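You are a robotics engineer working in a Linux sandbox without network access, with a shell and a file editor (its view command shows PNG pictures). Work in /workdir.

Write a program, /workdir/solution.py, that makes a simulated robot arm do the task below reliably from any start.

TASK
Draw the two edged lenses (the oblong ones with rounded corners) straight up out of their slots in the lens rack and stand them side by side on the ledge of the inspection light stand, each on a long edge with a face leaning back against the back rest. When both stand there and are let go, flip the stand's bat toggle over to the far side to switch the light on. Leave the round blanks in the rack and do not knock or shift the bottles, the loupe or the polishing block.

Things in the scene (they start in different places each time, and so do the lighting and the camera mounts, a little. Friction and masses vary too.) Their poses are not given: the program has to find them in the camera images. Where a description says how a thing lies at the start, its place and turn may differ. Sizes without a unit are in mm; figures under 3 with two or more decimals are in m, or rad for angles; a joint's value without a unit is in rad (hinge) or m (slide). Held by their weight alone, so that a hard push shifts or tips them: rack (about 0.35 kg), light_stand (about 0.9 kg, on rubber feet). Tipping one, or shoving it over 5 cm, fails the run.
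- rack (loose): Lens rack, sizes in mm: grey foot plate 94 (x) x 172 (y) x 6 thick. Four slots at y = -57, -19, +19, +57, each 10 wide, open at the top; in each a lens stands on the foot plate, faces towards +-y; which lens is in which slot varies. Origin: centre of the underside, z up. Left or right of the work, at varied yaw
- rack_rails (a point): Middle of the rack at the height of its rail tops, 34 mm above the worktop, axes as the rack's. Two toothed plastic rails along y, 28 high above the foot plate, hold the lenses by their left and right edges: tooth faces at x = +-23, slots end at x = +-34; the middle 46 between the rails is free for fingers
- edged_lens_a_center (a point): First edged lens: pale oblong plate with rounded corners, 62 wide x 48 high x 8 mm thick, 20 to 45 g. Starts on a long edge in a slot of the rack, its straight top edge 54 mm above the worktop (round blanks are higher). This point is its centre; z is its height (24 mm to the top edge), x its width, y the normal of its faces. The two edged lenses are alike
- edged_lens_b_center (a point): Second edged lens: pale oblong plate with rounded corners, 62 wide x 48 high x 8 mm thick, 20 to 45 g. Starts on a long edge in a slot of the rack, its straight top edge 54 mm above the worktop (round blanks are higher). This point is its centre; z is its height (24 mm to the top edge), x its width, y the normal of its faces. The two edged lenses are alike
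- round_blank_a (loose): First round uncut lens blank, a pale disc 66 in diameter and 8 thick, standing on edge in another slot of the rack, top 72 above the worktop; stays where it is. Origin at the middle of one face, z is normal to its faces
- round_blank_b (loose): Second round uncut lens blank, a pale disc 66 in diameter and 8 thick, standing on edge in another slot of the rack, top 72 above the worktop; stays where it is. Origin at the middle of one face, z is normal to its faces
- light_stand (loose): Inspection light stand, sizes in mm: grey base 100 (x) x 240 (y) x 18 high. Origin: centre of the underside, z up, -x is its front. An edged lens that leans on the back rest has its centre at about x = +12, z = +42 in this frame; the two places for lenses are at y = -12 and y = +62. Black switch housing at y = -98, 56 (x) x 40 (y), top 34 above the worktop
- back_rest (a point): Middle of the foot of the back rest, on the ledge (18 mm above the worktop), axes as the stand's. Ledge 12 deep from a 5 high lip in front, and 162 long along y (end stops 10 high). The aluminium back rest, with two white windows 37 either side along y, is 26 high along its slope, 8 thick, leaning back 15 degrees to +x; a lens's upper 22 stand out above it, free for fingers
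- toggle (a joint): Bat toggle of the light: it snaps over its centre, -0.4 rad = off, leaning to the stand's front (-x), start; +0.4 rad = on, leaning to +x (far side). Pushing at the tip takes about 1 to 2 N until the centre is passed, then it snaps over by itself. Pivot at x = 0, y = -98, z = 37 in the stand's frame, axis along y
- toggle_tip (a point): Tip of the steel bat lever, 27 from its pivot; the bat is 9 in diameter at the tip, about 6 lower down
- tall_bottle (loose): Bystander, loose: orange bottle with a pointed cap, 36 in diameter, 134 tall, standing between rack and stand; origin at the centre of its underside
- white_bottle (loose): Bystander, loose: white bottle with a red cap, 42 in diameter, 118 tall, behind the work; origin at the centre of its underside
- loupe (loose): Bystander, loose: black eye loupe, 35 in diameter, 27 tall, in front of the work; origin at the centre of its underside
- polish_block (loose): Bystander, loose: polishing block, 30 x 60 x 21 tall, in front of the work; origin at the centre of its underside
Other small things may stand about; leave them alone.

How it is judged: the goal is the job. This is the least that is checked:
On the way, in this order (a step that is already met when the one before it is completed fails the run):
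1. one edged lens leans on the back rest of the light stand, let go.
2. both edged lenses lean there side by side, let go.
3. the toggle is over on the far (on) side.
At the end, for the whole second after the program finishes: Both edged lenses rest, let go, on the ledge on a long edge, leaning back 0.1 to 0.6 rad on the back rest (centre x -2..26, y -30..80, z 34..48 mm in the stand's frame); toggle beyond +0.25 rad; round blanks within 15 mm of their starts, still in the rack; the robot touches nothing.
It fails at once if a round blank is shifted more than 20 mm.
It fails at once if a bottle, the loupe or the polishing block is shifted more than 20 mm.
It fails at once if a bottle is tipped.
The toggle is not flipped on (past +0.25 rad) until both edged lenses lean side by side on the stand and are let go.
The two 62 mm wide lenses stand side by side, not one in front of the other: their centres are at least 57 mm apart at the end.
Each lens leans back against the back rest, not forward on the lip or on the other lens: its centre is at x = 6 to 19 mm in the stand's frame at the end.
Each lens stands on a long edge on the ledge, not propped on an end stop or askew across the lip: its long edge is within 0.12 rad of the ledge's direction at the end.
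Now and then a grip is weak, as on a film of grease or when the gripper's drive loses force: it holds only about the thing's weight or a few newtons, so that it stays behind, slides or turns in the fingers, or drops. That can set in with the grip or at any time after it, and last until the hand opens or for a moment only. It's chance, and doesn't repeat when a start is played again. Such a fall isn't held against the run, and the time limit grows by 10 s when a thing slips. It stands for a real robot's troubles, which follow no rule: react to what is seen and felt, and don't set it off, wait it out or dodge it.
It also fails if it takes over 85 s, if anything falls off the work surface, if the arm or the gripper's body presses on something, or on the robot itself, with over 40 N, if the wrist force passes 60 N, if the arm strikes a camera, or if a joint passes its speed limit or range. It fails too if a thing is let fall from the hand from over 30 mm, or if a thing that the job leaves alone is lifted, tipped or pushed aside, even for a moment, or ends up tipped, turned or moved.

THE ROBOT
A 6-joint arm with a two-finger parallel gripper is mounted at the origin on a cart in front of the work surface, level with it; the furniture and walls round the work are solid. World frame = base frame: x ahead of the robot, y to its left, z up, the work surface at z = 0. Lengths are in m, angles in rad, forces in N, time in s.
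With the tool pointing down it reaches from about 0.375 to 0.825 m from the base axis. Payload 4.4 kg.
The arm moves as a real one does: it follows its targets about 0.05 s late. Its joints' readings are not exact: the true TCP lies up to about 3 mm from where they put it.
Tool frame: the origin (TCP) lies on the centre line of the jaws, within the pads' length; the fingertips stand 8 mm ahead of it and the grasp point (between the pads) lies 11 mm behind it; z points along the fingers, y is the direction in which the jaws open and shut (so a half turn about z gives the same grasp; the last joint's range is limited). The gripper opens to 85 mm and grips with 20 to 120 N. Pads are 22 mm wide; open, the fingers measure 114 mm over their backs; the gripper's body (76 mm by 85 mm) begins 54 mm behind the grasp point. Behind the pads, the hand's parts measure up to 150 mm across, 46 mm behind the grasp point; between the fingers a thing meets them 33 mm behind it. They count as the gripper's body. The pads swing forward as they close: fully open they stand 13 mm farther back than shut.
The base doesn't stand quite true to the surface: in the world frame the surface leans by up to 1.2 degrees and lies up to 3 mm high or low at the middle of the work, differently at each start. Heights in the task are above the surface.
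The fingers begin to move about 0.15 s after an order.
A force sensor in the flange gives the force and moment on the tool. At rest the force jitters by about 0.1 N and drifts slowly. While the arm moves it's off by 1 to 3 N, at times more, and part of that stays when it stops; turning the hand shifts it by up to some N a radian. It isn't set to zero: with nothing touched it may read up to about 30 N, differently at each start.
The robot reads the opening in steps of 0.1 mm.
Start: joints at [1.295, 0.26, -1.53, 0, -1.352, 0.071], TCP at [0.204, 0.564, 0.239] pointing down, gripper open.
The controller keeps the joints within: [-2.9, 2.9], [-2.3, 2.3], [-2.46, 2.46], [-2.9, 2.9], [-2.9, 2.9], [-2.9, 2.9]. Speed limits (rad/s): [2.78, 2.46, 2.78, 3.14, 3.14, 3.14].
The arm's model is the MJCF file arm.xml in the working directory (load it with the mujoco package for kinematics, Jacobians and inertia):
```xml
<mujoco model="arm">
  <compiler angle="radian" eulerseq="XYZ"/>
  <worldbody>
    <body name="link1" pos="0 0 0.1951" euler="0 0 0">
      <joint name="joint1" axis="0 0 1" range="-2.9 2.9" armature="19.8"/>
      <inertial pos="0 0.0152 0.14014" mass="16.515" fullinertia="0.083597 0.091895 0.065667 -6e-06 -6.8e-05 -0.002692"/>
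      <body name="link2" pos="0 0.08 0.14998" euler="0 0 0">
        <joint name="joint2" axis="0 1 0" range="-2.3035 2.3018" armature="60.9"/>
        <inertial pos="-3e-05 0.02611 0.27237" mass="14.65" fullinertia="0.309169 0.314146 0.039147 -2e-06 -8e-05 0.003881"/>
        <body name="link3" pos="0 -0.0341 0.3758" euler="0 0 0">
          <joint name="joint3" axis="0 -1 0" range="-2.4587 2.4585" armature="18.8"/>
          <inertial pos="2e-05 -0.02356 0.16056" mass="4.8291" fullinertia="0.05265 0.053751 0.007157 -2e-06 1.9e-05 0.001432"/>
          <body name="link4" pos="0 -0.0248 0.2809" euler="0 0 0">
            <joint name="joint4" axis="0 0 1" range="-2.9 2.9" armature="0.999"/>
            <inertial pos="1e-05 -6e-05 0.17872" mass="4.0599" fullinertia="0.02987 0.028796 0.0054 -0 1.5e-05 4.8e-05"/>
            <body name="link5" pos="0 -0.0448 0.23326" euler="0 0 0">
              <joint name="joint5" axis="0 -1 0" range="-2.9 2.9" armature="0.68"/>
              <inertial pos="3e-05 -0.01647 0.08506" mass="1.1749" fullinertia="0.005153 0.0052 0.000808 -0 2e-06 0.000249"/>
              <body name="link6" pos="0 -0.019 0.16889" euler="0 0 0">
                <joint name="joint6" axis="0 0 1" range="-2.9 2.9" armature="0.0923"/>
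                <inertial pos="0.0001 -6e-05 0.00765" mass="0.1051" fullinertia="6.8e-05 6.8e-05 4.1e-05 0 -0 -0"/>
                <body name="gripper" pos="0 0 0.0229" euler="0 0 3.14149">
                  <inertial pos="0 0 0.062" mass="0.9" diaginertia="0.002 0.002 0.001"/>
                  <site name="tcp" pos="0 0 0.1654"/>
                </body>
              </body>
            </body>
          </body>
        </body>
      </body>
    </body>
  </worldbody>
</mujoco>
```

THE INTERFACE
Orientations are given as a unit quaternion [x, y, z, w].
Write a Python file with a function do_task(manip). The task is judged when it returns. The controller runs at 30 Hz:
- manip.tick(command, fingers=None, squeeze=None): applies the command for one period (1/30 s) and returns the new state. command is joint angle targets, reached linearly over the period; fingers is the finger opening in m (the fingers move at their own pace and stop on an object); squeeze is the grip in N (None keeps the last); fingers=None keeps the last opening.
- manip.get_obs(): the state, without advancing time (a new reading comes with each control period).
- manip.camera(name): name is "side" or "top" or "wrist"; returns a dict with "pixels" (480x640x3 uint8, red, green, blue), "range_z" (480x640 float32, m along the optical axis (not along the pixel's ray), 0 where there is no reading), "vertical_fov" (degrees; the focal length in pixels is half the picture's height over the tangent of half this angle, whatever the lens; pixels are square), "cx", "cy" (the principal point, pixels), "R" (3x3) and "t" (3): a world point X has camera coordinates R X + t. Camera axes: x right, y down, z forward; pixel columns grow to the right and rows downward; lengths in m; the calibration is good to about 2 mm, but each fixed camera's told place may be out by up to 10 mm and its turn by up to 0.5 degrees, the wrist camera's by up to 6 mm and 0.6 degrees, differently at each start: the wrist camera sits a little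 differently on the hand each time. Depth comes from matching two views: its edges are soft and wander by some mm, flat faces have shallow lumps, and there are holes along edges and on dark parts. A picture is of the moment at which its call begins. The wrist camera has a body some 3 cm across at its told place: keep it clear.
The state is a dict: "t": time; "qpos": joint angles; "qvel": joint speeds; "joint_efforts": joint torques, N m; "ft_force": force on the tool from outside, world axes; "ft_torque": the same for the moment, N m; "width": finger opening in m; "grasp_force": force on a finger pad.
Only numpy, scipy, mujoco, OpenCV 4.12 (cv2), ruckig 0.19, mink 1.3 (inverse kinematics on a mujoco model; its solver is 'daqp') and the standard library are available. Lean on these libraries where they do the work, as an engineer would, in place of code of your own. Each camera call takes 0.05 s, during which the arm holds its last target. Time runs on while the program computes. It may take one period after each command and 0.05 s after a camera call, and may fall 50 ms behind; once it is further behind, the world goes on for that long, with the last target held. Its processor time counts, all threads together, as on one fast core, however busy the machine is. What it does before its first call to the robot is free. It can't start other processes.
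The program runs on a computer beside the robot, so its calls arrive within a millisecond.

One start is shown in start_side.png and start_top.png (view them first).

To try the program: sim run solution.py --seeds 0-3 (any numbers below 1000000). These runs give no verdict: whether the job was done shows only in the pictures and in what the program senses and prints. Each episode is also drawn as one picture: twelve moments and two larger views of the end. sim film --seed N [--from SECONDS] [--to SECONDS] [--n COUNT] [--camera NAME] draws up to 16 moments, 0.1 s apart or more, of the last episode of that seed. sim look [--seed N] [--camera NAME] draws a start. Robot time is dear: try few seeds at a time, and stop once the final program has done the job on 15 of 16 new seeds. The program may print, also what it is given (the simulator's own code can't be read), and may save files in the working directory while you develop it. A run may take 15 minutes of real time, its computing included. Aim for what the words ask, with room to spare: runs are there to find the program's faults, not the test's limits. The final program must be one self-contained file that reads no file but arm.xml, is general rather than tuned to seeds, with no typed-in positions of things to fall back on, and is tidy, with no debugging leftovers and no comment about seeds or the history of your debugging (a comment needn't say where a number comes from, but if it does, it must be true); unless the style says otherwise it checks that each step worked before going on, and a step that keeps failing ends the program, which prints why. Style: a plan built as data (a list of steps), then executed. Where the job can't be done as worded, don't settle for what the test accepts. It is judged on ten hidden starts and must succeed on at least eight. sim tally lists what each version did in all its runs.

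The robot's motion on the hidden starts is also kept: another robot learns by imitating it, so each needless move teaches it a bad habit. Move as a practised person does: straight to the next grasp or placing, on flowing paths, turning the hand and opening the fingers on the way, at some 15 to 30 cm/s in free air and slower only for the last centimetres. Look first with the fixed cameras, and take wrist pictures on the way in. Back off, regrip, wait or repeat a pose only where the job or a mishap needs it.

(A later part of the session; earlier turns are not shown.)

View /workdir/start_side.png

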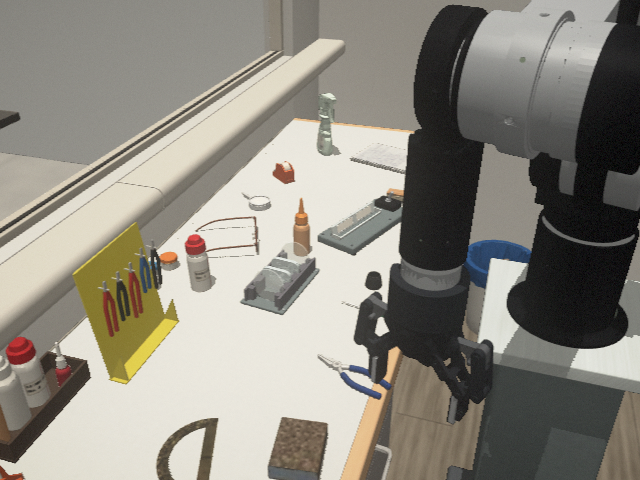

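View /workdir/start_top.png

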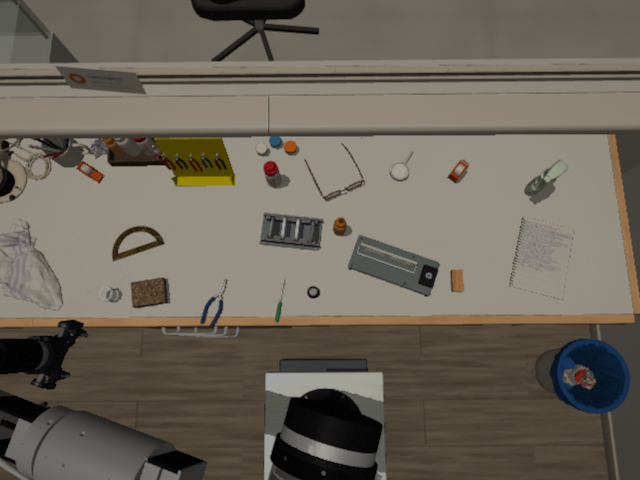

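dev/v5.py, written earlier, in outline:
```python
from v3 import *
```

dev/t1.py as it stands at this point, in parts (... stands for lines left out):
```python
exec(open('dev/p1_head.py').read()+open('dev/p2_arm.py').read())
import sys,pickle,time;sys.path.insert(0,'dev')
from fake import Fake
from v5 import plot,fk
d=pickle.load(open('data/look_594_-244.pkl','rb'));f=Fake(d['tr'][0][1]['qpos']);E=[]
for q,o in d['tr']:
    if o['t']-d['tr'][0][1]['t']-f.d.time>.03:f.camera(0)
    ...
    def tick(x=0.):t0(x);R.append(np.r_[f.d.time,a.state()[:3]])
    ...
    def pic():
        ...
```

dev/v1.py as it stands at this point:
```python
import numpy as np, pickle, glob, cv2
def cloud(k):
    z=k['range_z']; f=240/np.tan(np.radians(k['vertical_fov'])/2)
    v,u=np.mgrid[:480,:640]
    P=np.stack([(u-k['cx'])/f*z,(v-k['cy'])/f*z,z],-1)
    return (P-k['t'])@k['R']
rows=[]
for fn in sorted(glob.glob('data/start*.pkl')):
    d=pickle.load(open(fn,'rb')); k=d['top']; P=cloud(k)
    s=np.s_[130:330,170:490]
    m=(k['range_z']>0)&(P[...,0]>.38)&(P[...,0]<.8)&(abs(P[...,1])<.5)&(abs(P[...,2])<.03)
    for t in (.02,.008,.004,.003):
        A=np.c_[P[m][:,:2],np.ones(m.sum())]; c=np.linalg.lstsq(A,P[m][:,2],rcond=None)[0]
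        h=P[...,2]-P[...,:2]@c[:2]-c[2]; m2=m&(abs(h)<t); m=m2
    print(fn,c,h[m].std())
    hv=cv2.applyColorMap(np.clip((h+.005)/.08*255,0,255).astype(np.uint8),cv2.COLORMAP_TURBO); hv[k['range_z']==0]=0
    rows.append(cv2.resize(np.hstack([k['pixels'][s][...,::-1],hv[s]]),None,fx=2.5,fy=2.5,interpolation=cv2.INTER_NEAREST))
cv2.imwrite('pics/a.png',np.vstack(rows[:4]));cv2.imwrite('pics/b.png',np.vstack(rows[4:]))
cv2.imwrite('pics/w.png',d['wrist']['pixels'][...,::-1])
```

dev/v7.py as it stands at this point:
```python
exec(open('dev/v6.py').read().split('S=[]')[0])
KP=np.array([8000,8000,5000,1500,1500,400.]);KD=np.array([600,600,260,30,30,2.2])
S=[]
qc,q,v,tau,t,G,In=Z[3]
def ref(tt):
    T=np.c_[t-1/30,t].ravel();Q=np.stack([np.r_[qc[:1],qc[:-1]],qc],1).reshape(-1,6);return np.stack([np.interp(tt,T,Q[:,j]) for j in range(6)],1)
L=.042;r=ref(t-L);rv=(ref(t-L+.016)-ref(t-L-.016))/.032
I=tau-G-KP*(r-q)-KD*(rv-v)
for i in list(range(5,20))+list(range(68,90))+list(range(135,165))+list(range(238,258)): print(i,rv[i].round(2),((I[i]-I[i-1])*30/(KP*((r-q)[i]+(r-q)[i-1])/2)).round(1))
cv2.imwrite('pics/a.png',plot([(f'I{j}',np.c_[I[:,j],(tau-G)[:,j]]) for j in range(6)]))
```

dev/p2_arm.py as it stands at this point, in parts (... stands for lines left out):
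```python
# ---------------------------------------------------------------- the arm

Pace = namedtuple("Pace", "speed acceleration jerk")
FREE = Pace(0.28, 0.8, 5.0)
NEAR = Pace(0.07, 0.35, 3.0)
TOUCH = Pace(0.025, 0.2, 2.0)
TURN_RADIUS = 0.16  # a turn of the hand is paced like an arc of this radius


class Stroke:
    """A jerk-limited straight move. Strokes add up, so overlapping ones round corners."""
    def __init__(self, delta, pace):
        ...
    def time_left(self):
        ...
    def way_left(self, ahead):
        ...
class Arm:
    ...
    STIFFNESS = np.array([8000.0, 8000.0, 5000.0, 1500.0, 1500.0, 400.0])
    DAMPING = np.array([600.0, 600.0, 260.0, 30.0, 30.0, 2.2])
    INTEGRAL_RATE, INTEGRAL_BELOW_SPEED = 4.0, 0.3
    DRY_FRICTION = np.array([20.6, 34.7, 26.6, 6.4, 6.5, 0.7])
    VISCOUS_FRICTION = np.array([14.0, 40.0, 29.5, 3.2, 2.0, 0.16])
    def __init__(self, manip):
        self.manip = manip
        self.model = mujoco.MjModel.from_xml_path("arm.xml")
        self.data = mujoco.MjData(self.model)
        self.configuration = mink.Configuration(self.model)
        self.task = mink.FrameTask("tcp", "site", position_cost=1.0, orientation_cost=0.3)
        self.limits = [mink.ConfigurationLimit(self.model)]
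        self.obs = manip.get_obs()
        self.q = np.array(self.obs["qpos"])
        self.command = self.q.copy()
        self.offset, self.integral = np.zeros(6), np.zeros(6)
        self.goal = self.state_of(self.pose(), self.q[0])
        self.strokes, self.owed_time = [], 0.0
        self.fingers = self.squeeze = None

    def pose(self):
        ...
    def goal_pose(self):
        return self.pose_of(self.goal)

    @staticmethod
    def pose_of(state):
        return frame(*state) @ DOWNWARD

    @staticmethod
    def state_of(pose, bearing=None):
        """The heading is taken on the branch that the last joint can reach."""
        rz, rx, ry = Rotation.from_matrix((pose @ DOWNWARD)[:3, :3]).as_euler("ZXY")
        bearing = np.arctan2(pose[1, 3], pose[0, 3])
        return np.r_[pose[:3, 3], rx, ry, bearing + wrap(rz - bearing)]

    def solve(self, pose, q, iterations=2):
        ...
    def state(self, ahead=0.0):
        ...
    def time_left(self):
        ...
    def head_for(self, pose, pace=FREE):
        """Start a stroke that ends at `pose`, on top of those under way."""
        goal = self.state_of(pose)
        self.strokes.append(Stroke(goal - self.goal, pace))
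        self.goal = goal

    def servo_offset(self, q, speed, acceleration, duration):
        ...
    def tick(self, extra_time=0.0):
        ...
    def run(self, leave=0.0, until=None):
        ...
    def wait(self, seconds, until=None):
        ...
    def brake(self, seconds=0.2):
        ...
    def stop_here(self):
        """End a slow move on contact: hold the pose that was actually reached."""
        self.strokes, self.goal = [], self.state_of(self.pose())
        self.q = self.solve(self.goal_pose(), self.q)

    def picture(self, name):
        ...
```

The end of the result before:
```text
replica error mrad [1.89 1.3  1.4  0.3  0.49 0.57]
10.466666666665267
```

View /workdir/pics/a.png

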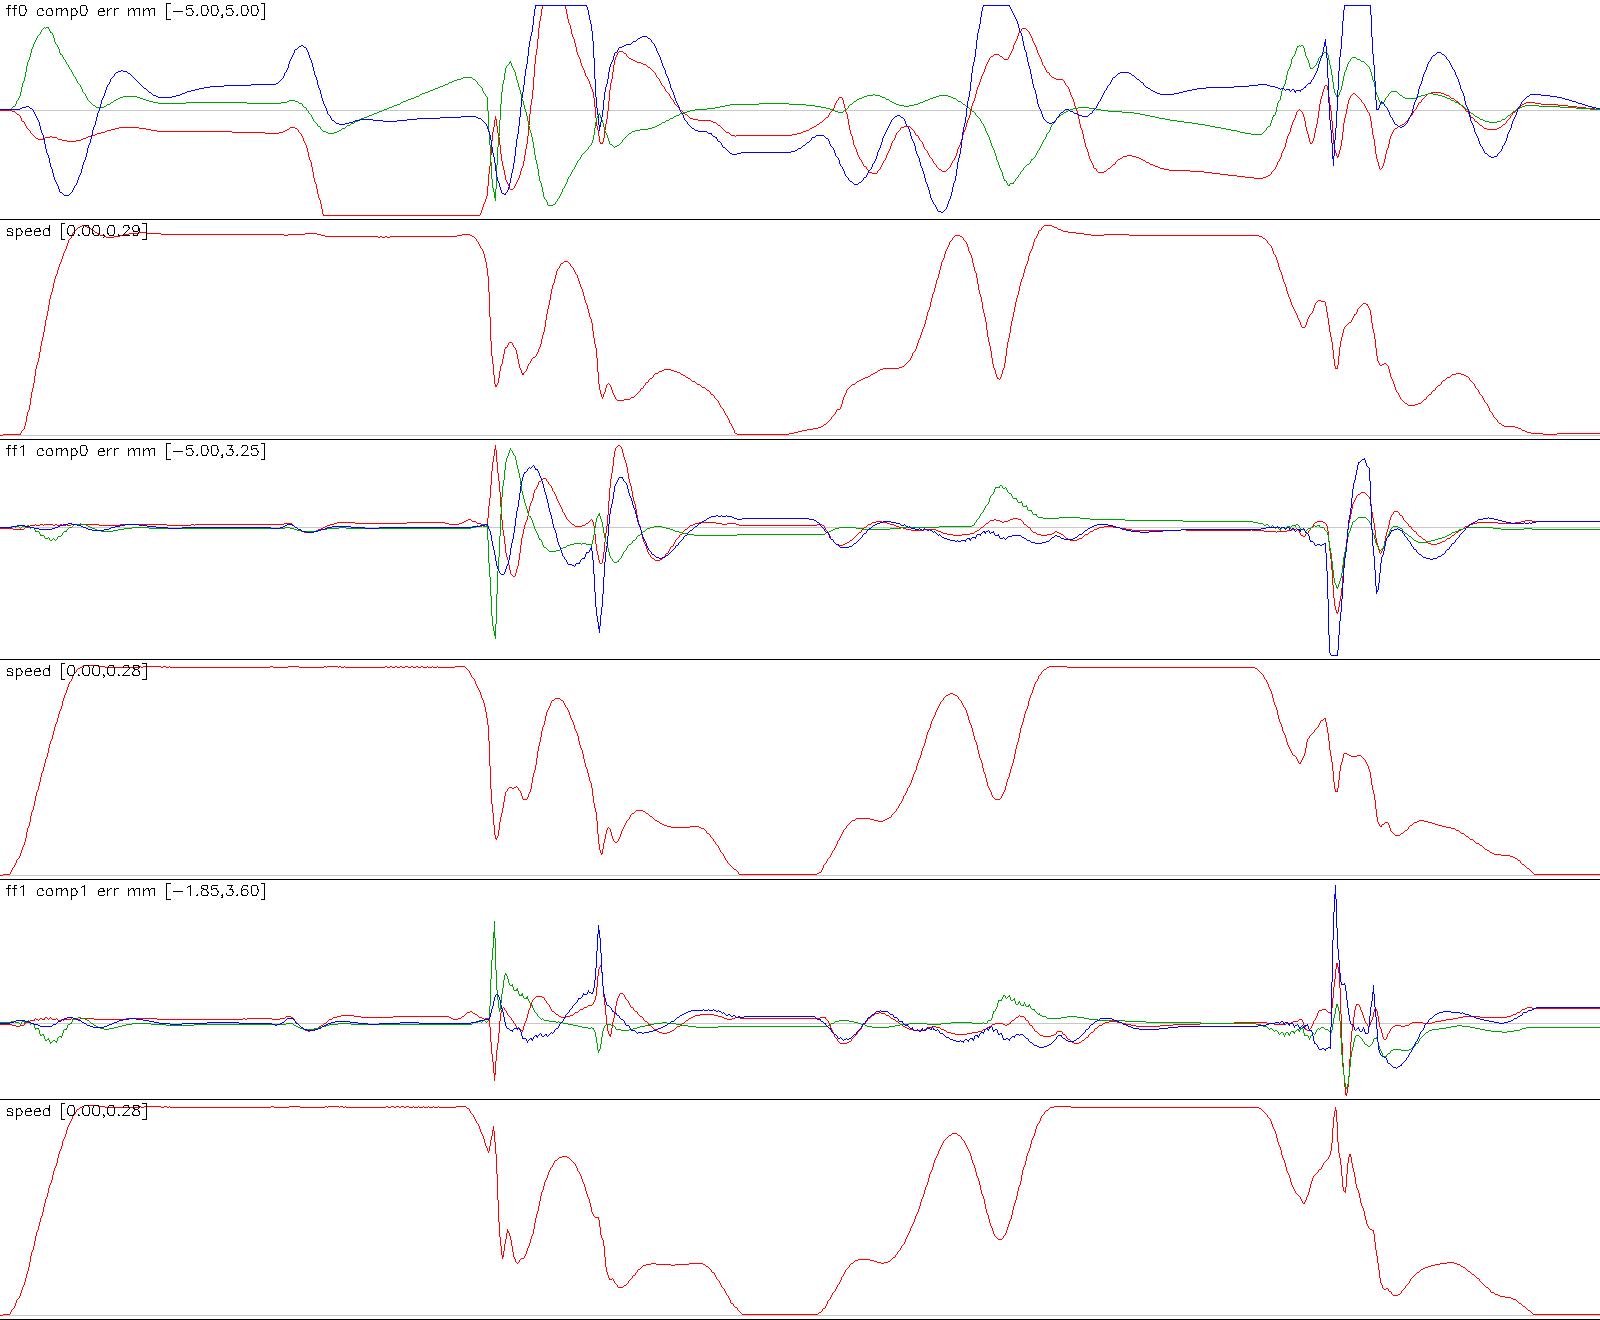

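```bash
cd /workdir; cat > dev/p3_see.py <<'E'
# ---------------------------------------------------------------- shapes

class Shape:
    """Boxes standing on the bench: rows of centre, half sizes (mm) and lean about y."""

    def __init__(self, rows):
        rows = np.array(rows, float)
        self.centres, self.halves, lean = rows[:, :3] * MM, rows[:, 3:6] * MM, rows[:, 6]
        self.cos, self.sin = np.cos(lean), np.sin(lean)
        self.footprint = self.halves[0, :2]

    def distance(self, points):
        """Signed distance from the boxes and the bench top."""
        x, y, z = (points[:, i, None] - self.centres[:, i] for i in range(3))
        gaps = [np.abs(x * self.cos - z * self.sin) - self.halves[:, 0], np.abs(y) - self.halves[:, 1],
                np.abs(x * self.sin + z * self.cos) - self.halves[:, 2]]
        return np.minimum(gap_distance(gaps).min(axis=1), points[:, 2])

    def covers(self, points, margin):
        return (np.abs(points[:, :2]) < self.footprint + margin).all(axis=1)

    def height_map(self, yaw):
        """Heights seen from above at a given yaw, and the mask of the footprint with a border."""
        reach = int((np.linalg.norm(self.footprint) + 0.02) / CELL)
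        grid = np.mgrid[-reach:reach + 1, -reach:reach + 1].reshape(2, -1).T * CELL
        grid = grid @ frame(rz=yaw)[:2, :2]
        inside = (self.halves[:, :2] - np.abs(grid[:, None] - self.centres[:, :2])) / CELL + 0.5
        tops = np.minimum(self.centres[:, 2] + self.halves[:, 2], MAP_CEILING)
        heights = (np.clip(inside, 0, 1).prod(axis=2) * tops).max(axis=1)
        heights, mask = (a.reshape(2 * reach + 1, -1).astype(np.float32) for a in (heights, self.covers(grid, 0.012)))
        return cv2.GaussianBlur(heights, (0, 0), 1.0), mask


def gap_distance(gaps):
    """Signed distance of a box from the gaps to its pairs of faces."""
    return np.sqrt(sum(np.maximum(gap, 0) ** 2 for gap in gaps)) + np.minimum(np.maximum.reduce(gaps), 0)


def lens_distance(points):
    """Signed distance from an edged lens: x is its width, y its thickness, z its height."""
    gaps = np.abs(points) - LENS_HALF
    outline = gap_distance([gaps[:, 0] + LENS_CORNER, gaps[:, 2] + LENS_CORNER]) - LENS_CORNER
    return gap_distance([outline, gaps[:, 1]])


CELL, MAP_CEILING = 4 * MM, 36 * MM
LENS_HALF, LENS_CORNER = np.array([31, 4, 24]) * MM, 12 * MM
SLOTS = np.array([-57, -19, 19, 57]) * MM
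SLOT_FLOOR, RAIL_TOP, EDGED_TOP, BLANK_TOP = 6 * MM, 34 * MM, 54 * MM, 72 * MM
REST_LEAN, REST_FOOT, LEDGE_TOP = np.radians(15), 10 * MM, 18 * MM
RACK = Shape([(0, 0, 0, 47, 86, 6, 0)]
             + [(x, 0, 0, 3, 86, 34, 0) for x in (-37, 37)]
             + [(x, y, 0, 6, half, 34, 0) for x in (-29, 29) for y, half in ((-69, 7), (-38, 14), (0, 14), (38, 14), (69, 7))]
             + [(0, y, 0, 31, 4, 54, 0) for y in SLOTS / MM])
STAND = Shape([(0, 0, 0, 50, 120, 18, 0),                # base
               (-4, 25, 18, 2, 85, 5, 0),                # lip
               (17.2, 25, 29.5, 4, 85, 13, REST_LEAN),   # back rest
               (4, -58, 18, 10, 2, 10, 0),               # end stops
               (4, 108, 18, 10, 2, 10, 0),
               (0, -98, 18, 28, 20, 16, 0)])             # switch housing

PAD_HALF_WIDTH, PAD_THICKNESS, FINGER_THICKNESS = 11 * MM, 6.5 * MM, 14.5 * MM


def fingertip_reach(width):
    """How far the tips stand ahead of the TCP: the pads swing back on links as they open."""
    link, shut = 57.5 * MM, 5.7 * MM
    return 8 * MM + np.sqrt(link ** 2 - (width / 2 - shut) ** 2) - np.sqrt(link ** 2 - shut ** 2)


# ---------------------------------------------------------------- seeing

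def camera_pose(picture):
    pose = np.eye(4)
    pose[:3, :3], pose[:3, 3] = picture["R"], picture["t"]
    return inv(pose)


def unproject(picture, rows, columns, depth):
    focal = len(picture["range_z"]) / 2 / np.tan(np.radians(picture["vertical_fov"]) / 2)
    return np.stack([(columns - picture["cx"]) / focal * depth, (rows - picture["cy"]) / focal * depth, depth], -1)


def camera_points(picture, stride):
    depth = picture["range_z"][::stride, ::stride]
    rows, columns = np.nonzero(depth)
    return unproject(picture, rows * stride, columns * stride, depth[rows, columns])


def thinned(points, count):
    return points[::len(points) // count + 1]


def fit_bench(points, guess):
    """Frame on the bench top, z along its normal, from the points near a guess of it."""
    heights = into(guess, points)[:, 2]
    near = np.abs(heights) < 0.03
    if near.sum() < 500:
        raise StepFailed("the bench top is not in view")
    points, heights = thinned(points[near], 4000), thinned(heights[near], 4000)
    design = np.c_[points[:, :2], np.ones(len(points))]
    # The bench is the lowest level that holds many points.
    counts, edges = np.histogram(heights, np.arange(-30, 31, 4) * MM)
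    errors = heights - edges[np.argmax(counts > 0.4 * counts.max())] - 2 * MM
    for band in (8, 5, 3, 2, 2):
        keep = np.abs(errors) < band * MM
        plane = np.linalg.lstsq(design[keep], points[keep, 2], rcond=None)[0]
        errors = points[:, 2] - design @ plane
    return frame(z=plane[2], rx=plane[1], ry=-plane[0])


class HeightMap:
    """Mean heights of points over a rectangle, with the cells that were seen."""

    def __init__(self, points, low, high):
        self.low = np.array(low)
        size = np.ceil((np.array(high) - low) / CELL).astype(int)
        cells = np.round((points[:, :2] - low) / CELL).astype(int)
        keep = ((cells >= 0) & (cells < size)).all(axis=1)
        index = np.ravel_multi_index(cells[keep].T, size)
        count = np.bincount(index, minlength=size.prod()).reshape(size)
        total = np.bincount(index, np.clip(points[keep, 2], 0, MAP_CEILING), size.prod()).reshape(size)
        self.seen = (count > 0).astype(np.float32)
        self.heights = (total / np.maximum(count, 1)).astype(np.float32)

    def match(self, templates, unseen_cost):
        """Best (mismatch, pose) among templates, given as {yaw: (heights, mask)}."""
        def correlate(image, template):
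            return cv2.matchTemplate(image, template, cv2.TM_CCORR)

        best = np.inf, None
        for yaw, (heights, mask) in templates.items():
            energy = heights ** 2 * mask
            seen_energy = correlate(self.seen, energy)
            error = correlate(self.heights ** 2, mask) - 2 * correlate(self.heights, heights * mask) + seen_energy
            cost = (error + unseen_cost * (energy.sum() - seen_energy)) / energy.sum()
            cell = np.unravel_index(cost.argmin(), cost.shape)
            if cost[cell] < best[0]:
                best = cost[cell], frame(*(self.low + (np.array(cell) + len(mask) // 2) * CELL), rz=yaw)
        return best


def fit_pose(points, distance, pose, free, scales=(3 * MM, 1 * MM)):
    """Adjust the `free` arguments of frame(), applied to `pose`, so that points lie on a surface."""
    local = into(pose, points)

    def change(values):
        return frame(**dict(zip(free, values)))

    values = np.zeros(len(free))
    units = [0.02 if name.startswith("r") else MM for name in free]
    for scale in scales:
        values = least_squares(lambda v: distance(into(change(v * units), local)) / scale, values,
                               loss="cauchy", max_nfev=8, xtol=1e-2, ftol=1e-3, x_scale=5.0).x
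    return pose @ change(values * units)


def refit(shape, points, pose):
    """Refine a fixture's place and yaw on the bench."""
    local = into(pose, points)
    chosen = points[shape.covers(local, 10 * MM) & (local[:, 2] > 3 * MM) & (local[:, 2] < 44 * MM)]
    if len(chosen) < 300:
        raise StepFailed("a fixture is not where it was expected")
    chosen = thinned(chosen, 1500)
    pose = fit_pose(chosen, shape.distance, pose, ("x", "y", "rz"))
    if np.mean(np.abs(shape.distance(into(pose, chosen))) < 2 * MM) < 0.5:
        raise StepFailed("a fixture does not match its shape")
    return pose


View = namedtuple("View", "hand bench points held")


class WristCamera:
    """Wrist pictures, corrected for how the camera really sits on the hand.

    The error of the mount (a shift and a small turn, in the tool frame) and the bench's
    slope are estimated together by linear least squares, from the finger pads and from
    the bench top seen with the hand turned different ways.
    """

    def __init__(self, picture, hand, width, bench):
        self.mount = inv(hand) @ camera_pose(picture)
        self.bench = bench
        spread = np.r_[[4 * MM] * 3, [0.005] * 5]
        self.rows = list(np.diag(1 / spread))
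        self.values = list(np.r_[np.zeros(6), bench[:2, 2]] / spread)
        self.see_pads(picture, width)

    def correction(self):
        """The mount's error as a transform of tool coordinates, turning about the camera."""
        solution = np.linalg.lstsq(np.array(self.rows), np.array(self.values), rcond=None)[0]
        pose = np.eye(4)
        pose[:3, :3] = Rotation.from_rotvec(solution[3:6]).as_matrix()
        pose[:3, 3] = solution[:3] + self.mount[:3, 3] - pose[:3, :3] @ self.mount[:3, 3]
        return pose

    def note_plane(self, seen, normal, true_point, spread):
        """A point that was seen at `seen` truly lies on the plane through `true_point`."""
        self.rows.append(np.r_[normal, np.cross(seen - self.mount[:3, 3], normal), 0, 0] / spread)
        self.values.append(np.dot(normal, np.subtract(true_point, seen)) / spread)

    def see_pads(self, picture, width):
        """Use the inner face, the side and the tip of both pads of the open hand."""
        points = out_of(self.mount, camera_points(picture, 1))
        tip = fingertip_reach(width)
        points = points[(np.abs(points[:, 2] - tip + 19 * MM) < 11 * MM) & (np.abs(points[:, 0]) < 20 * MM)]
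        for side in (-1, 1):
            pad = points[np.abs(side * points[:, 1] - width / 2) < 14 * MM]
            if len(pad) < 300:
                raise StepFailed("the wrist camera does not show the finger pads")
            inner = np.percentile(side * pad[:, 1], 5)
            flank = pad[np.abs(side * pad[:, 1] - inner - PAD_THICKNESS / 2) < 1.2 * MM]
            flank = np.median(flank[flank[:, 0] > np.percentile(flank[:, 0], 90) - 3 * MM], axis=0)
            face = np.median(pad[(np.abs(pad[:, 0] - flank[0] + 9 * MM) < 6 * MM) & (side * pad[:, 1] < inner + 2 * MM)], axis=0)
            self.note_plane(face, [0, 1, 0], [0, side * width / 2, 0], 0.3 * MM)
            self.note_plane(flank, [1, 0, 0], [PAD_HALF_WIDTH, 0, 0], 0.4 * MM)
            self.see_tip(picture, flank, [PAD_HALF_WIDTH, flank[1], tip])

    def see_tip(self, picture, flank, true_tip):
        """Follow a pad's side forward in the picture to where it ends."""
        ahead = np.arange(0, 35, 0.25) * MM
        line = flank + np.c_[0 * ahead, 0 * ahead, ahead]
        track = into(self.mount, line[:, None] + np.array([[0, y * MM, 0] for y in np.arange(-1.5, 1.6, 0.5)]))
        focal = 1 / unproject(picture, 0, picture["cx"] + 1, 1.0)[0]
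        columns, rows = (np.round(track[..., i] / track[..., 2] * focal + picture[c]).astype(int)
                         for i, c in enumerate(("cx", "cy")))
        depth = picture["range_z"][np.clip(rows, 0, 479), np.clip(columns, 0, 639)]
        beyond = (depth > track[..., 2] + 0.06).mean(axis=1)
        on_pad = ((depth > 0) & (depth < track[..., 2] + 0.06)).mean(axis=1)
        seen = line[np.argmax(np.cumsum(on_pad - beyond))]
        normal = np.cross([0, 1, 0], seen - self.mount[:3, 3])
        self.note_plane(seen, normal / np.linalg.norm(normal), true_tip, 0.4 * MM)

    def view(self, picture, stride=3):
        hand = camera_pose(picture) @ inv(self.mount)
        points = out_of(self.mount, camera_points(picture, stride))
        sample = thinned(points, 8000)
        told = hand[:3, :3].T @ fit_bench(out_of(hand, sample), self.bench)[:3, 2]
        turning = hand[:3, :3] @ np.cross(np.eye(3), told).T
        for axis in (0, 1):
            self.rows.append(np.r_[0, 0, 0, -turning[axis], np.eye(2)[axis]] / 0.002)
            self.values.append((hand[:3, :3] @ told)[axis] / 0.002)
        correction = self.correction()
        self.bench = fit_bench(out_of(hand @ correction, sample), self.bench)
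        points = out_of(correction, points)
        held = (np.abs(points[:, 1]) < 8 * MM) & (points[:, 2] < 70 * MM)
        return View(hand, self.bench, out_of(hand, points[points[:, 2] > 14 * MM]), points[held])


def seated(pose, bench):
    """The same place and yaw, standing on `bench`."""
    local = inv(bench) @ pose
    return bench @ frame(local[0, 3], local[1, 3], rz=heading(local))


def locate(shape, view, guess, search):
    """A fixture's pose in a wrist view; `search` if the guess is only the top camera's."""
    pose = seated(guess, view.bench)
    if search:
        templates = {yaw: shape.height_map(yaw) for yaw in (-0.1, 0.0, 0.1)}
        reach = np.full(2, len(templates[0.0][0]) // 2 * CELL + 0.032)
        points = into(pose, view.points)
        pose = pose @ HeightMap(points[points[:, 2] < 0.08], -reach, reach).match(templates, 0.1)[1]
    return refit(shape, view.points, pose)


E
cat > dev/t2.py <<'E'
exec(open('dev/p1_head.py').read()+open('dev/p2_arm.py').read()+open('dev/p3_see.py').read())
import sys,pickle,time,glob;sys.path.insert(0,'dev')
from v5 import fk
np.set_printoptions(suppress=True,linewidth=200,precision=2)
def H(q):
    R,p=fk(q);T=np.eye(4);T[:3,:3]=R;T[:3,3]=p;return T
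def sh(T):return np.r_[T[:3,3]*1e3,np.degrees(heading(T)),T[:2,2]*1e3]
TS={s:{y:s.height_map(y) for y in np.radians(np.arange(-90,90,5))} for s in(STAND,RACK)}
def top(k):
    P=out_of(camera_pose(k),camera_points(k,1));P=P[(P[:,0]>.25)&(P[:,0]<.9)&(abs(P[:,1])<.65)];b=fit_bench(P,np.eye(4));P=into(b,P)
    c1,s=HeightMap(P,(.25,-.65),(.9,.65)).match(TS[STAND],.5);P=P[~STAND.covers(into(s,P),.004)]
    c2,r=HeightMap(P,(.25,-.65),(.9,.65)).match(TS[RACK],1.)
    return b,b@s,b@r,c1,c2
for fn in sorted(glob.glob('data/start*')):
    d=pickle.load(open(fn,'rb'));t=time.time();b,s,r,c1,c2=top(d['top']);print(sh(s),sh(r),c1,c2,time.time()-t)
for fn in sorted(glob.glob('data/look*')):
    d=pickle.load(open(fn,'rb'));b,s,r,c1,c2=top(d['top']);k,o,_=d['w'][0];print(fn);print(sh(r),sh(s))
    W=WristCamera(k,H(o['qpos']),o['width'],b);C=W.correction();print('tcp corr',C[:3,3]*1e3,Rotation.from_matrix(C[:3,:3]).as_rotvec()*1e3,'resid',(np.array(W.rows)@np.linalg.lstsq(np.array(W.rows),np.array(W.values),rcond=None)[0]-W.values)[8:])
    for rep in range(2):
      for i in range(1,8):
        t=time.process_time();v=W.view(d['w'][i][0]);t1=time.process_time();p=locate(RACK if i<5 else STAND,v,r if i<5 else s,True);t2=time.process_time()
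        C=W.correction();print(i,sh(p),C[:3,3]*1e3,Rotation.from_matrix(C[:3,:3]).as_rotvec()*1e3,round(t1-t,3),round(t2-t1,3))
      break
    Q=out_of(C@W.mount,camera_points(d['w'][1][0],1))*1e3;Q=Q[(Q[:,2]>-20)&(Q[:,2]<2)&(abs(Q[:,0])<6)&(abs(Q[:,1]-11)<3)];print('closed pad face',np.median(Q[:,1]))
E
OMP_NUM_THREADS=1 OPENBLAS_NUM_THREADS=1 python dev/t2.py
```

```text
[581.94 330.04  -1.03   0.    14.89  -4.69] [ 433.95 -121.97   -0.95   40.01   14.89   -4.69] 0.14667249 0.3648886 0.30968618392944336
[521.94 286.    -4.23 -15.   -14.79  -0.23] [397.96 490.    -6.02 -75.   -14.79  -0.23] 0.09633607 0.5333689 0.2723398208618164
[ 542.   -249.98   -1.71   10.      1.9    -8.57] [510.   102.     1.37 -35.     1.9   -8.57] 0.14568686 0.27511466 0.2213902473449707
[ 473.99 -162.02   -1.3   -20.     -5.39  -11.25] [505.99 125.96   2.11 -45.    -5.39 -11.25] 0.11228608 0.42702502 0.3004462718963623
[ 485.97 -254.01    4.75   -5.     11.15    1.63] [581.96 265.99   2.84  20.    11.15   1.63] 0.08827373 0.40272045 0.2958829402923584
[530.   329.97  -0.81 -20.    -1.11 -10.86] [374.   465.97   0.5   10.    -1.11 -10.86] 0.2242703 0.45440102 0.24951934814453125
[ 505.96 -254.01    0.64  -15.     12.75    1.8 ] [521.96 321.99  -0.6  -20.    12.75   1.8 ] 0.10993846 0.3570689 0.30959248542785645
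[513.95 357.88   6.87  14.99 -14.22 -12.75] [525.95 -90.09   1.33 -15.01 -14.22 -12.75] 0.15254484 0.31630203 0.27026891708374023
data/look_434_-120.pkl
[ 433.95 -121.97   -0.95   40.01   14.89   -4.69] [581.94 330.04  -1.03   0.    14.89  -4.69]
tcp corr [2.36 4.06 6.38] [-0.43  1.27  0.83] resid [ 0.66 -0.17 -0.1  -0.74  0.42 -0.24]
1 [ 437.4  -131.09   -2.07   39.3    17.75   -4.08] [2.42 4.08 6.34] [-1.49  3.57  0.71] 0.006 0.062
2 [ 437.88 -131.61   -2.21   39.57   17.65   -4.07] [2.42 4.08 6.34] [-1.49  3.64  0.72] 0.007 0.05
3 [ 437.62 -131.78   -2.42   39.19   17.91   -3.52] [2.43 4.08 6.33] [-1.5   3.79  0.7 ] 0.006 0.043
4 [ 437.28 -131.24   -2.04   39.76   17.98   -4.08] [2.43 4.08 6.33] [-1.52  3.76  0.7 ] 0.006 0.055
5 [585.28 319.49  -5.18  -4.13  18.61  -1.35] [2.39 4.13 6.35] [-3.05  2.25  0.32] 0.007 0.033
6 [585.96 319.59  -5.54  -3.68  18.91  -1.84] [2.38 4.13 6.35] [-3.25  1.99  0.28] 0.005 0.04
7 [586.99 319.43  -5.48  -3.68  17.95   0.28] [2.39 4.15 6.35] [-4.    2.2   0.95] 0.008 0.041
closed pad face 11.140123855917835
data/look_506_124.pkl
[505.99 125.96   2.11 -45.    -5.39 -11.25] [ 473.99 -162.02   -1.3   -20.     -5.39  -11.25]
tcp corr [ 4.6  -0.72  4.97] [ 0.98  1.48 -3.26] resid [ 0.52  0.42  0.1  -0.51 -0.3  -0.35]
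1 [493.53 118.82  -2.87 -45.55  -1.18 -11.68] [ 4.66 -0.77  4.92] [ 3.09  4.05 -2.98] 0.01 0.043
2 [493.37 118.5   -3.   -45.23  -1.24 -11.38] [ 4.67 -0.77  4.91] [ 3.18  4.16 -2.97] 0.008 0.06
3 [493.27 118.45  -3.18 -45.4   -1.4  -11.36] [ 4.67 -0.77  4.91] [ 3.26  4.19 -2.96] 0.008 0.056
4 [493.66 118.68  -2.85 -45.2   -1.19 -11.33] [ 4.67 -0.77  4.91] [ 3.26  4.22 -2.96] 0.008 0.051
5 [ 464.29 -160.94   -6.73  -20.2    -0.75  -18.71] [ 4.53 -0.85  5.02] [ 6.3  -1.23 -1.69] 0.008 0.041
6 [ 464.38 -161.01   -6.99  -20.57   -0.11  -17.97] [ 4.53 -0.85  5.02] [ 6.44 -1.36 -1.64] 0.007 0.043
7 [ 465.41 -160.98   -6.91  -20.12    0.36  -17.92] [ 4.52 -0.85  5.02] [ 6.42 -1.41 -1.7 ] 0.008 0.047
closed pad face 10.802464879519434
data/look_514_103.pkl
[510.   102.     1.37 -35.     1.9   -8.57] [ 542.   -249.98   -1.71   10.      1.9    -8.57]
tcp corr [ 3.14 -2.06  6.54] [-0.48  1.41  1.87] resid [ 0.07  0.16 -0.58 -0.03  0.07  0.23]
1 [504.1  108.07   0.62 -36.95   0.58 -14.85] [ 3.2  -1.94  6.5 ] [-5.11  3.77  1.32] 0.011 0.05
2 [504.14 107.65   0.47 -36.64   0.68 -14.41] [ 3.2  -1.94  6.5 ] [-5.18  3.82  1.31] 0.006 0.053
3 [504.33 107.64   0.36 -37.23   1.18 -14.76] [ 3.2  -1.94  6.5 ] [-5.21  3.89  1.32] 0.006 0.046
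4 [504.44 107.97   0.59 -37.06   1.09 -14.62] [ 3.2  -1.94  6.5 ] [-5.21  3.94  1.31] 0.005 0.047
5 [ 533.4  -245.66   -3.51   11.31    4.5   -15.93] [ 3.12 -1.91  6.55] [-6.26  0.91  1.51] 0.006 0.041
6 [ 532.56 -246.2    -3.75   10.47    4.12  -15.36] [ 3.12 -1.91  6.55] [-6.29  0.83  1.51] 0.011 0.042
7 [ 533.87 -245.34   -3.6    10.64    3.84  -14.66] [ 3.13 -1.91  6.54] [-6.38  1.    1.88] 0.009 0.044
closed pad face 11.118486279178333
data/look_594_-244.pkl
[397.96 490.    -6.02 -75.   -14.79  -0.23] [521.94 286.    -4.23 -15.   -14.79  -0.23]
tcp corr [-0.25 -0.21  6.96] [ 0.34  0.9  -0.75] resid [ 0.15  0.29 -0.16 -0.14  0.07 -0.22]
Traceback (most recent call last):
  File "/workdir/dev/t2.py", line 21, in <module>
    t=time.process_time();v=W.view(d['w'][i][0]);t1=time.process_time();p=locate(RACK if i<5 else STAND,v,r if i<5 else s,True);t2=time.process_time()
                                                                          ~~~~~~^^^^^^^^^^^^^^^^^^^^^^^^^^^^^^^^^^^^^^^^^^^^^^^
  File "<string>", line 489, in locate
  File "<string>", line 387, in refit
StepFailed: a fixture is not where it was expected
```

```bash
cd /workdir; python - <<'E'
s=open('dev/p3_see.py').read()
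s=s.replace('''        self.seen = (count > 0).astype(np.float32)
        self.heights = (total / np.maximum(count, 1)).astype(np.float32)
''','''        count, total = (cv2.GaussianBlur(a.astype(np.float32), (0, 0), 0.6) for a in (count, total))
        self.seen = (count > 0.05).astype(np.float32)
        self.heights = self.seen * total / np.maximum(count, 0.05)
''')
open('dev/p3_see.py','w').write(s)
s=open('dev/t2.py').read()
open('dev/lib.py','w').write(s.split("for fn in sorted(glob.glob('data/start")[0])
E
cat > dev/t3.py <<'E'
exec(open('dev/lib.py').read())
rows=[]
for fn in sorted(glob.glob('data/start*')):
    d=pickle.load(open(fn,'rb'));b,s,r,c1,c2=top(d['top'])
    W=WristCamera(d['wrist'],H(d['obs']['qpos']),d['obs']['width'],b);print(sh(s)[:4],sh(r)[:4],round(c1,2),round(c2,2),W.correction()[:3,3]*1e3)
    k=d['top'];P=into(r,out_of(camera_pose(k),camera_points(k,1)));T=RACK.height_map(0)[0];n=len(T)//2*CELL
    Hm=HeightMap(P,(-n,-n),(n+.002,n+.002));rows.append(Hm.heights)
rows+=[np.mean(rows,0),T]
im=cv2.applyColorMap((np.vstack([np.hstack(rows[:5]),np.hstack(rows[5:])])/.04*255).astype(np.uint8),cv2.COLORMAP_TURBO)
cv2.imwrite('pics/a.png',cv2.resize(im,None,fx=4,fy=4,interpolation=0))
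E
python dev/t3.py
```

View /workdir/pics/a.png

```text
[581.94 330.04  -1.03  -5.  ] [ 433.95 -121.97   -0.95   40.01] 0.11 0.32 [2.4  4.18 6.25]
[521.94 286.    -4.23 -15.  ] [397.96 490.    -6.02 -75.  ] 0.06 0.51 [-0.24 -0.23  7.16]
[ 542.   -249.98   -1.71   10.  ] [514.   106.     1.39 -35.  ] 0.08 0.23 [ 3.03 -2.05  6.82]
[ 473.99 -162.02   -1.3   -20.  ] [505.99 125.96   2.11 -45.  ] 0.09 0.37 [ 4.7  -0.73  4.43]
[ 485.97 -258.01    4.76   -5.  ] [581.96 265.99   2.84  20.  ] 0.07 0.31 [ 0.05 -2.03  9.4 ]
[530.   329.97  -0.81 -20.  ] [ 582.   -249.99   -7.05    5.  ] 0.21 0.39 [-3.88 -1.5   2.39]
[ 505.96 -254.01    0.64  -15.  ] [521.96 321.99  -0.6  -20.  ] 0.08 0.34 [-1.12 -0.12  0.87]
[513.95 353.88   6.82  14.99] [525.95 -90.09   1.33 -15.01] 0.12 0.28 [0.07 1.8  6.82]
```

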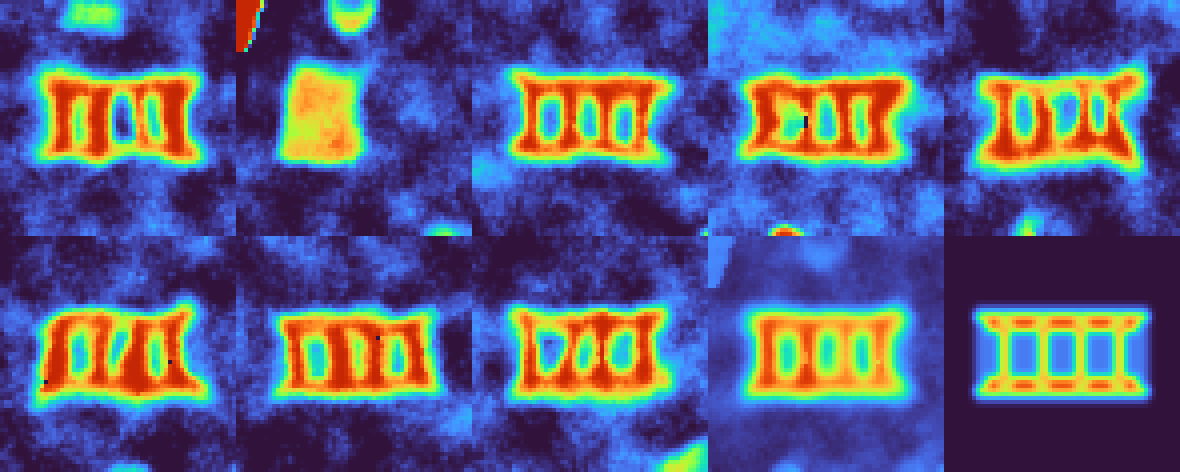

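```bash
cd /workdir; python - <<'E'
s=open('dev/p3_see.py').read()
s=s.replace('''STAND = Shape(''','''RACK_FROM_AFAR = Shape([(0, 0, 0, 47, 86, 6, 0), (0, 0, 0, 41, 83, 28, 0)])
STAND = Shape(''')
s=s.replace('''        self.footprint = self.halves[0, :2]
''','''        self.footprint = self.halves[0, :2]
        self.templates = {yaw: self.height_map(yaw) for yaw in np.radians(np.arange(-90, 90, 5))}
''')
s=s.replace('''        templates = {yaw: shape.height_map(yaw) for yaw in (-0.1, 0.0, 0.1)}
''','''        templates = {yaw: template for yaw, template in shape.templates.items() if abs(yaw) < 0.2}
''')
s=s.replace('''            self.see_tip(picture, flank, [PAD_HALF_WIDTH, flank[1], tip])''','''            self.see_tip(picture, flank, [PAD_HALF_WIDTH, flank[1], tip - PAD_TIP_ROUNDING])''')
s=s.replace('''14.5 * MM
''','''14.5 * MM
PAD_TIP_ROUNDING = 4.5 * MM  # the pad's side seems to end this much short of the tip
''')
s+='''def survey(picture):
    """The bench, the stand and the rack, roughly, from the top camera."""
    points = out_of(camera_pose(picture), camera_points(picture, 1))
    points = points[((points[:, :2] > WORK_AREA[0]) & (points[:, :2] < WORK_AREA[1])).all(axis=1)]
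    bench = fit_bench(points, np.eye(4))
    points, poses = into(bench, points), []
    for name, shape in (("light stand", STAND), ("rack", RACK_FROM_AFAR)):
        mismatch, pose = HeightMap(points, *WORK_AREA).match(shape.templates, 1.0)
        if mismatch > 0.4:
            raise StepFailed(f"the top camera does not show the {name}")
        points = points[~shape.covers(into(pose, points), CELL)]
        poses.append(bench @ pose)
    return bench, *poses


def slot_tops(points, rack):
    """Height of what stands in the middle of each slot."""
    local = into(rack, points)
    local = local[(np.abs(local[:, 0]) < 15 * MM) & (local[:, 2] < BLANK_TOP + 5 * MM)]
    tops = [local[np.abs(local[:, 1] - y) < 12 * MM, 2] for y in SLOTS]
    return np.array([np.percentile(top, 94) if len(top) > 20 else np.nan for top in tops])


def lens_in_slot(points, rack, slot):
    """Pose of the edged lens in a slot, from its part above the rails."""
    pose = rack @ frame(0, SLOTS[slot], SLOT_FLOOR + LENS_HALF[2])
    local = into(pose, points)
    top = points[(np.abs(local - [0, 0, 20 * MM]) < np.array([38, 9, 7]) * MM).all(axis=1)]
    if len(top) < 60:
        raise StepFailed("the lens is not in its slot")
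    return fit_pose(thinned(top, 600), lens_distance, pose, ("x", "y"), (1.5 * MM, 0.7 * MM))


def lens_in_hand(view, guess):
    """Pose of the held lens in the tool frame: it may have slid or turned between the pads."""
    points = view.held
    on_pads = (np.abs(points[:, 0]) < 14 * MM) & (points[:, 2] < 11 * MM) | (points[:, 2] < -22 * MM)
    points = points[~on_pads & (np.abs(points[:, 1]) < 5 * MM)]
    return fit_pose(thinned(points, 600), lens_distance, guess, ("x", "z", "ry"))


'''
s=s.replace('''CELL, MAP_CEILING = 4 * MM, 36 * MM
''','''CELL, MAP_CEILING = 4 * MM, 36 * MM
WORK_AREA = (0.25, -0.65), (0.9, 0.65)
''')
open('dev/p3_see.py','w').write(s)
s=open('dev/p2_arm.py').read()
s=s.replace('''FREE = Pace(0.28, 0.8, 5.0)
NEAR = Pace(0.07, 0.35, 3.0)''','''FREE = Pace(0.28, 0.6, 4.0)
RISE = Pace(0.2, 0.5, 4.0)
NEAR = Pace(0.08, 0.35, 3.0)''').replace('self.state_of(self.pose(), self.q[0])','self.state_of(self.pose())').replace('state_of(pose, bearing=None)','state_of(pose)')
open('dev/p2_arm.py','w').write(s)
E
cat > dev/p4_job.py <<'E'
# ---------------------------------------------------------------- the job

GRIP_DEPTH, SQUEEZE = 17 * MM, 40.0
SLOT_OPENING, RELEASE_OPENING = 18 * MM, 22 * MM
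CARRY_HEIGHT, EMPTY_HEIGHT = 0.195, 0.17
HOVER = 50 * MM
CORNER_OVERLAP = 0.65
LEDGE_GAP = 1.2 * MM
HALF_TURN = frame(rz=np.pi)
GRASP = frame(z=LENS_HALF[2] - GRIP_DEPTH + 8 * MM) @ DOWNWARD  # hand in the lens's frame


def leaning_lens(y, gap=0.0):
    """A lens on the ledge, in the stand's frame, `gap` in front of the back rest."""
    return frame(REST_FOOT - gap, y, LEDGE_TOP, rz=np.pi / 2, rx=REST_LEAN) @ frame(0, LENS_HALF[1], LENS_HALF[2])


class Job:
    def __init__(self, manip):
        self.arm = Arm(manip)
        self.slots = None
        self.stand_seen = False

    def view(self):
        return self.camera.view(self.arm.picture("wrist"))

    def lens_lost(self):
        return self.arm.obs["width"] < 5 * MM

    def easiest(self, hand):
        def effort(pose):
            state = Arm.state_of(pose)
            strain = abs(state[5] - np.arctan2(state[1], state[0]))
            return abs(state[5] - heading(self.stand) - np.pi / 2) + 10 * (strain > 2.55)
        return min((hand, hand @ HALF_TURN), key=effort)

    def look_around(self):
        arm = self.arm
        wrist, top = arm.picture("wrist"), arm.picture("top")
        bench, self.stand, self.rack = survey(top)
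        self.camera = WristCamera(wrist, arm.pose(), arm.obs["width"], bench)

    def find_lenses(self):
        arm = self.arm
        arm.fingers = SLOT_OPENING
        over = self.easiest(self.rack @ frame(z=EMPTY_HEIGHT + 0.01) @ DOWNWARD)
        arm.head_for(over)
        arm.run(leave=0.55)
        arm.head_for(raised(over, -0.05), RISE)
        arm.run(leave=0.55)
        view = self.view()
        self.rack = locate(RACK, view, self.rack, search=True)
        tops = slot_tops(view.points, self.rack)
        print("tops", tops * 1e3)
        self.slots = list(np.flatnonzero(np.abs(tops - EDGED_TOP) < 6 * MM))
        if len(self.slots) != 2:
            raise StepFailed("the rack does not show two edged lenses")
        self.turned = (inv(self.rack) @ over)[0, 0] < 0

    def pick(self):
        arm = self.arm
        slot = self.slots[0]
        grip = GRASP @ HALF_TURN if self.turned else GRASP
        hand = self.rack @ frame(0, SLOTS[slot], SLOT_FLOOR + LENS_HALF[2]) @ grip
        arm.fingers = SLOT_OPENING
        if np.linalg.norm((hand - arm.goal_pose())[:2, 3]) > 0.11:
            arm.head_for(at_height(hand, EMPTY_HEIGHT))
            arm.run(leave=CORNER_OVERLAP)
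        arm.head_for(raised(hand, HOVER), RISE)
        arm.run(leave=0.33)
        view = self.view()
        self.rack = locate(RACK, view, self.rack, search=False)
        lens = lens_in_slot(view.points, self.rack, slot)
        print("lens in rack", (inv(self.rack) @ lens)[:3, 3] * 1e3, "correction", (lens @ grip - hand)[:3, 3] * 1e3)
        hand = lens @ grip
        arm.head_for(hand @ frame(z=-HOVER), NEAR)
        arm.head_for(hand, NEAR)
        arm.run(leave=0.1)
        arm.fingers, arm.squeeze = 0.0, SQUEEZE
        arm.wait(0.8, until=lambda: arm.obs["grasp_force"] > 0.6 * SQUEEZE)
        print("grip", arm.obs["t"], arm.obs["width"], arm.obs["grasp_force"])
        arm.head_for(hand @ frame(z=hand[2, 3] - CARRY_HEIGHT), RISE)
        if arm.run(leave=CORNER_OVERLAP, until=self.lens_lost):
            raise StepFailed("lost")
        self.slots.pop(0)
        self.held = inv(GRASP)

    def place(self, y):
        arm = self.arm

        def target():
            return self.stand @ leaning_lens(y, LEDGE_GAP) @ inv(self.held)

        def look():
            view = self.view()
            self.stand = locate(STAND, view, self.stand, search=not self.stand_seen)
            self.stand_seen = True
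            held = lens_in_hand(view, self.held)
            print("held", (GRASP @ held)[:3, 3] * 1e3, (GRASP @ held)[0, 2], "target", target()[:3, 3] * 1e3, heading(self.stand))

        arm.head_for(at_height(target(), CARRY_HEIGHT))
        if arm.run(leave=CORNER_OVERLAP, until=self.lens_lost):
            raise StepFailed("lost")
        arm.head_for(raised(target(), HOVER), RISE)
        arm.wait(0.42)
        look()
        arm.head_for(raised(target(), HOVER), RISE)
        arm.run(leave=0.3)
        look()
        arm.head_for(raised(target(), HOVER), NEAR)
        arm.head_for(raised(target(), 7 * MM), NEAR)
        arm.run(leave=0.25)
        arm.head_for(raised(target(), -4 * MM), TOUCH)
        zero = arm.obs["ft_force"]
        touched = arm.run(until=lambda: (arm.obs["ft_force"] - zero)[2] > 4)
        print("touch", touched, arm.obs["t"], arm.obs["ft_force"] - zero, into(self.stand, arm.pose()[:3, 3]) * 1e3 - into(self.stand, target()[:3, 3]) * 1e3)
        arm.stop_here()
        arm.fingers = RELEASE_OPENING
        arm.wait(0.6, until=lambda: arm.obs["width"] > 14 * MM)
        arm.head_for(arm.goal_pose() @ frame(z=-35 * MM), RISE)
        arm.run(leave=0.35)

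    def rise(self):
        arm = self.arm
        arm.head_for(at_height(arm.goal_pose(), EMPTY_HEIGHT), RISE)
        arm.run(leave=CORNER_OVERLAP)
        self.view()

    def flip(self):
        arm = self.arm

        def finger(x, z):
            return self.stand @ frame(x, -98 * MM, z + 8 * MM, rz=np.pi / 2) @ DOWNWARD

        arm.head_for(finger(-38 * MM, 0.09), RISE)
        arm.wait(0.3)
        arm.fingers = 0.0
        self.view()
        arm.run(leave=0.45)
        arm.head_for(finger(-38 * MM, 52 * MM), RISE)
        arm.run(leave=0.25)
        arm.head_for(finger(-9 * MM, 52 * MM), Pace(0.05, 0.3, 3))
        arm.run(leave=0.1)
        arm.head_for(finger(-20 * MM, 0.13), RISE)
        arm.run()
        self.view()


def do_task(manip):
    job = Job(manip)
    job.look_around()
    job.find_lenses()
    job.pick()
    job.place(62 * MM)
    job.rise()
    job.pick()
    job.place(-12 * MM)
    job.flip()
    return job
E
cat > dev/rec.py <<'E'


# ======== development recorder
import pickle as _pk, time as _tm, os as _os, traceback as _tb
np.set_printoptions(suppress=True, linewidth=200, precision=2)
_real = do_task
class _Rec:
    def __init__(s, m): s.m = m; s.tr = []; s.pics = []; s.o = None
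    def get_obs(s): s.o = s.m.get_obs(); return s.o
    def tick(s, c, f=None, q=None):
        s.o = s.m.tick(c, f, q); s.tr.append((np.array(c), f, s.o)); return s.o
    def camera(s, n):
        k = s.m.camera(n); s.pics.append((n, k, s.o, len(s.tr))); return k
def do_task(manip):
    r = _Rec(manip)
    try:
        job = _real(r)
        if '_extra' in globals(): _extra(job, r)
    except Exception: print(_tb.format_exc()[-1500:])
    finally:
        name = f'data/run_{int(_tm.time()) % 100000}_{_os.getpid()}.pkl'; print(name)
        _pk.dump({'tr': r.tr, 'pics': r.pics}, open(name, 'wb'))
E
cat > dev/x_touch.py <<'E'
def _extra(job, r):
    arm = job.arm
    p = job.stand @ frame(-32 * MM, -40 * MM, 18 * MM + 8 * MM, rz=np.pi / 2) @ DOWNWARD
    arm.head_for(raised(p, .09)); arm.run(); job.stand = locate(STAND, job.view(), job.stand, False)
    p = job.stand @ frame(-32 * MM, -40 * MM, 18 * MM + 8 * MM, rz=np.pi / 2) @ DOWNWARD
    arm.head_for(raised(p, .009), NEAR); arm.run(); arm.wait(.2); z = arm.obs['ft_force'][2]
    arm.head_for(raised(p, -.009), Pace(.006, .1, 1)); print(arm.run(until=lambda: arm.obs['ft_force'][2] - z > 3), 'tip touch', (arm.pose() - p)[:3, 3] * 1e3)
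    arm.stop_here(); arm.head_for(raised(p, .1)); arm.run()
E
cat > dev/build.sh <<'E'
cd /workdir; cat dev/p1_head.py dev/p2_arm.py dev/p3_see.py dev/p4_job.py > solution.py; cat solution.py dev/rec.py $@ > dev/run.py
E
sh dev/build.sh dev/x_touch.py; cat > dev/t3.py <<'E'
exec(open('dev/lib.py').read())
m0=HeightMap.match
def m(s,*a):
    r=m0(s,*a);print(round(r[0],2),end=' ');return r
HeightMap.match=m
for fn in sorted(glob.glob('data/start*')):
    d=pickle.load(open(fn,'rb'));b,s,r=survey(d['top']);print(sh(s)[:4],sh(r)[:4])
for fn in sorted(glob.glob('data/look*')):
    d=pickle.load(open(fn,'rb'));b,s,r=survey(d['top']);k,o,_=d['w'][0];print()
    W=WristCamera(k,H(o['qpos']),o['width'],b)
    for i in (1,2,3):
        v=W.view(d['w'][i][0]);p=locate(RACK,v,r,True);t=slot_tops(v.points,p);print(sh(p),t*1e3,[lens_in_slot(v.points,p,j)[:2,3]*1e3 for j in np.flatnonzero(abs(t-.054)<.006)])
    for i in (5,6,7):
        v=W.view(d['w'][i][0]);p=locate(STAND,v,s,True);print(sh(p),(p@leaning_lens(.062))[:3,3]*1e3,(p@leaning_lens(-.012))[:3,3]*1e3)
E
python dev/t3.py
```

```text
0.11 0.14 [581.94 330.04  -1.03  -5.  ] [ 433.95 -121.97   -0.95   40.01]
0.06 0.11 [521.94 286.    -4.23 -15.  ] [ 593.94 -242.     -3.29    5.  ]
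0.09 0.15 [ 542.   -249.98   -1.71   10.  ] [514.   106.     1.39 -35.  ]
0.09 0.1 [ 473.99 -162.02   -1.3   -20.  ] [505.99 125.96   2.11 -45.  ]
0.07 0.16 [ 485.97 -258.01    4.76   -5.  ] [585.96 265.99   2.79  20.  ]
0.21 0.13 [530.   329.97  -0.81 -20.  ] [ 582.   -249.99   -7.05    5.  ]
0.08 0.09 [ 505.96 -254.01    0.64  -15.  ] [521.96 321.99  -0.6  -20.  ]
0.12 0.14 [513.95 353.88   6.82  14.99] [525.95 -90.09   1.33 -15.01]
0.11 0.14 
0.22 [ 437.33 -131.26    2.26   39.48   18.3    -3.83] [53.89 68.74 54.16 69.68] [array([ 474.51, -175.  ]), array([ 425.93, -115.94])]
0.23 [ 437.78 -131.68    2.11   39.57   17.83   -3.8 ] [53.79 69.23 54.07 69.26] [array([ 474.26, -175.65]), array([ 425.62, -116.63])]
0.33 [ 437.63 -131.86    1.9    39.3    18.47   -3.45] [54.01 69.7  54.63 69.73] [array([ 473.92, -175.57]), array([ 426.34, -117.12])]
0.08 
Traceback (most recent call last):
  File "/workdir/dev/t3.py", line 14, in <module>
    v=W.view(d['w'][i][0]);p=locate(STAND,v,s,True);print(sh(p),(p@leaning_lens(.062))[:3,3]*1e3,(p@leaning_lens(-.012))[:3,3]*1e3)
                                                                   ^^^^^^^^^^^^
NameError: name 'leaning_lens' is not defined
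```

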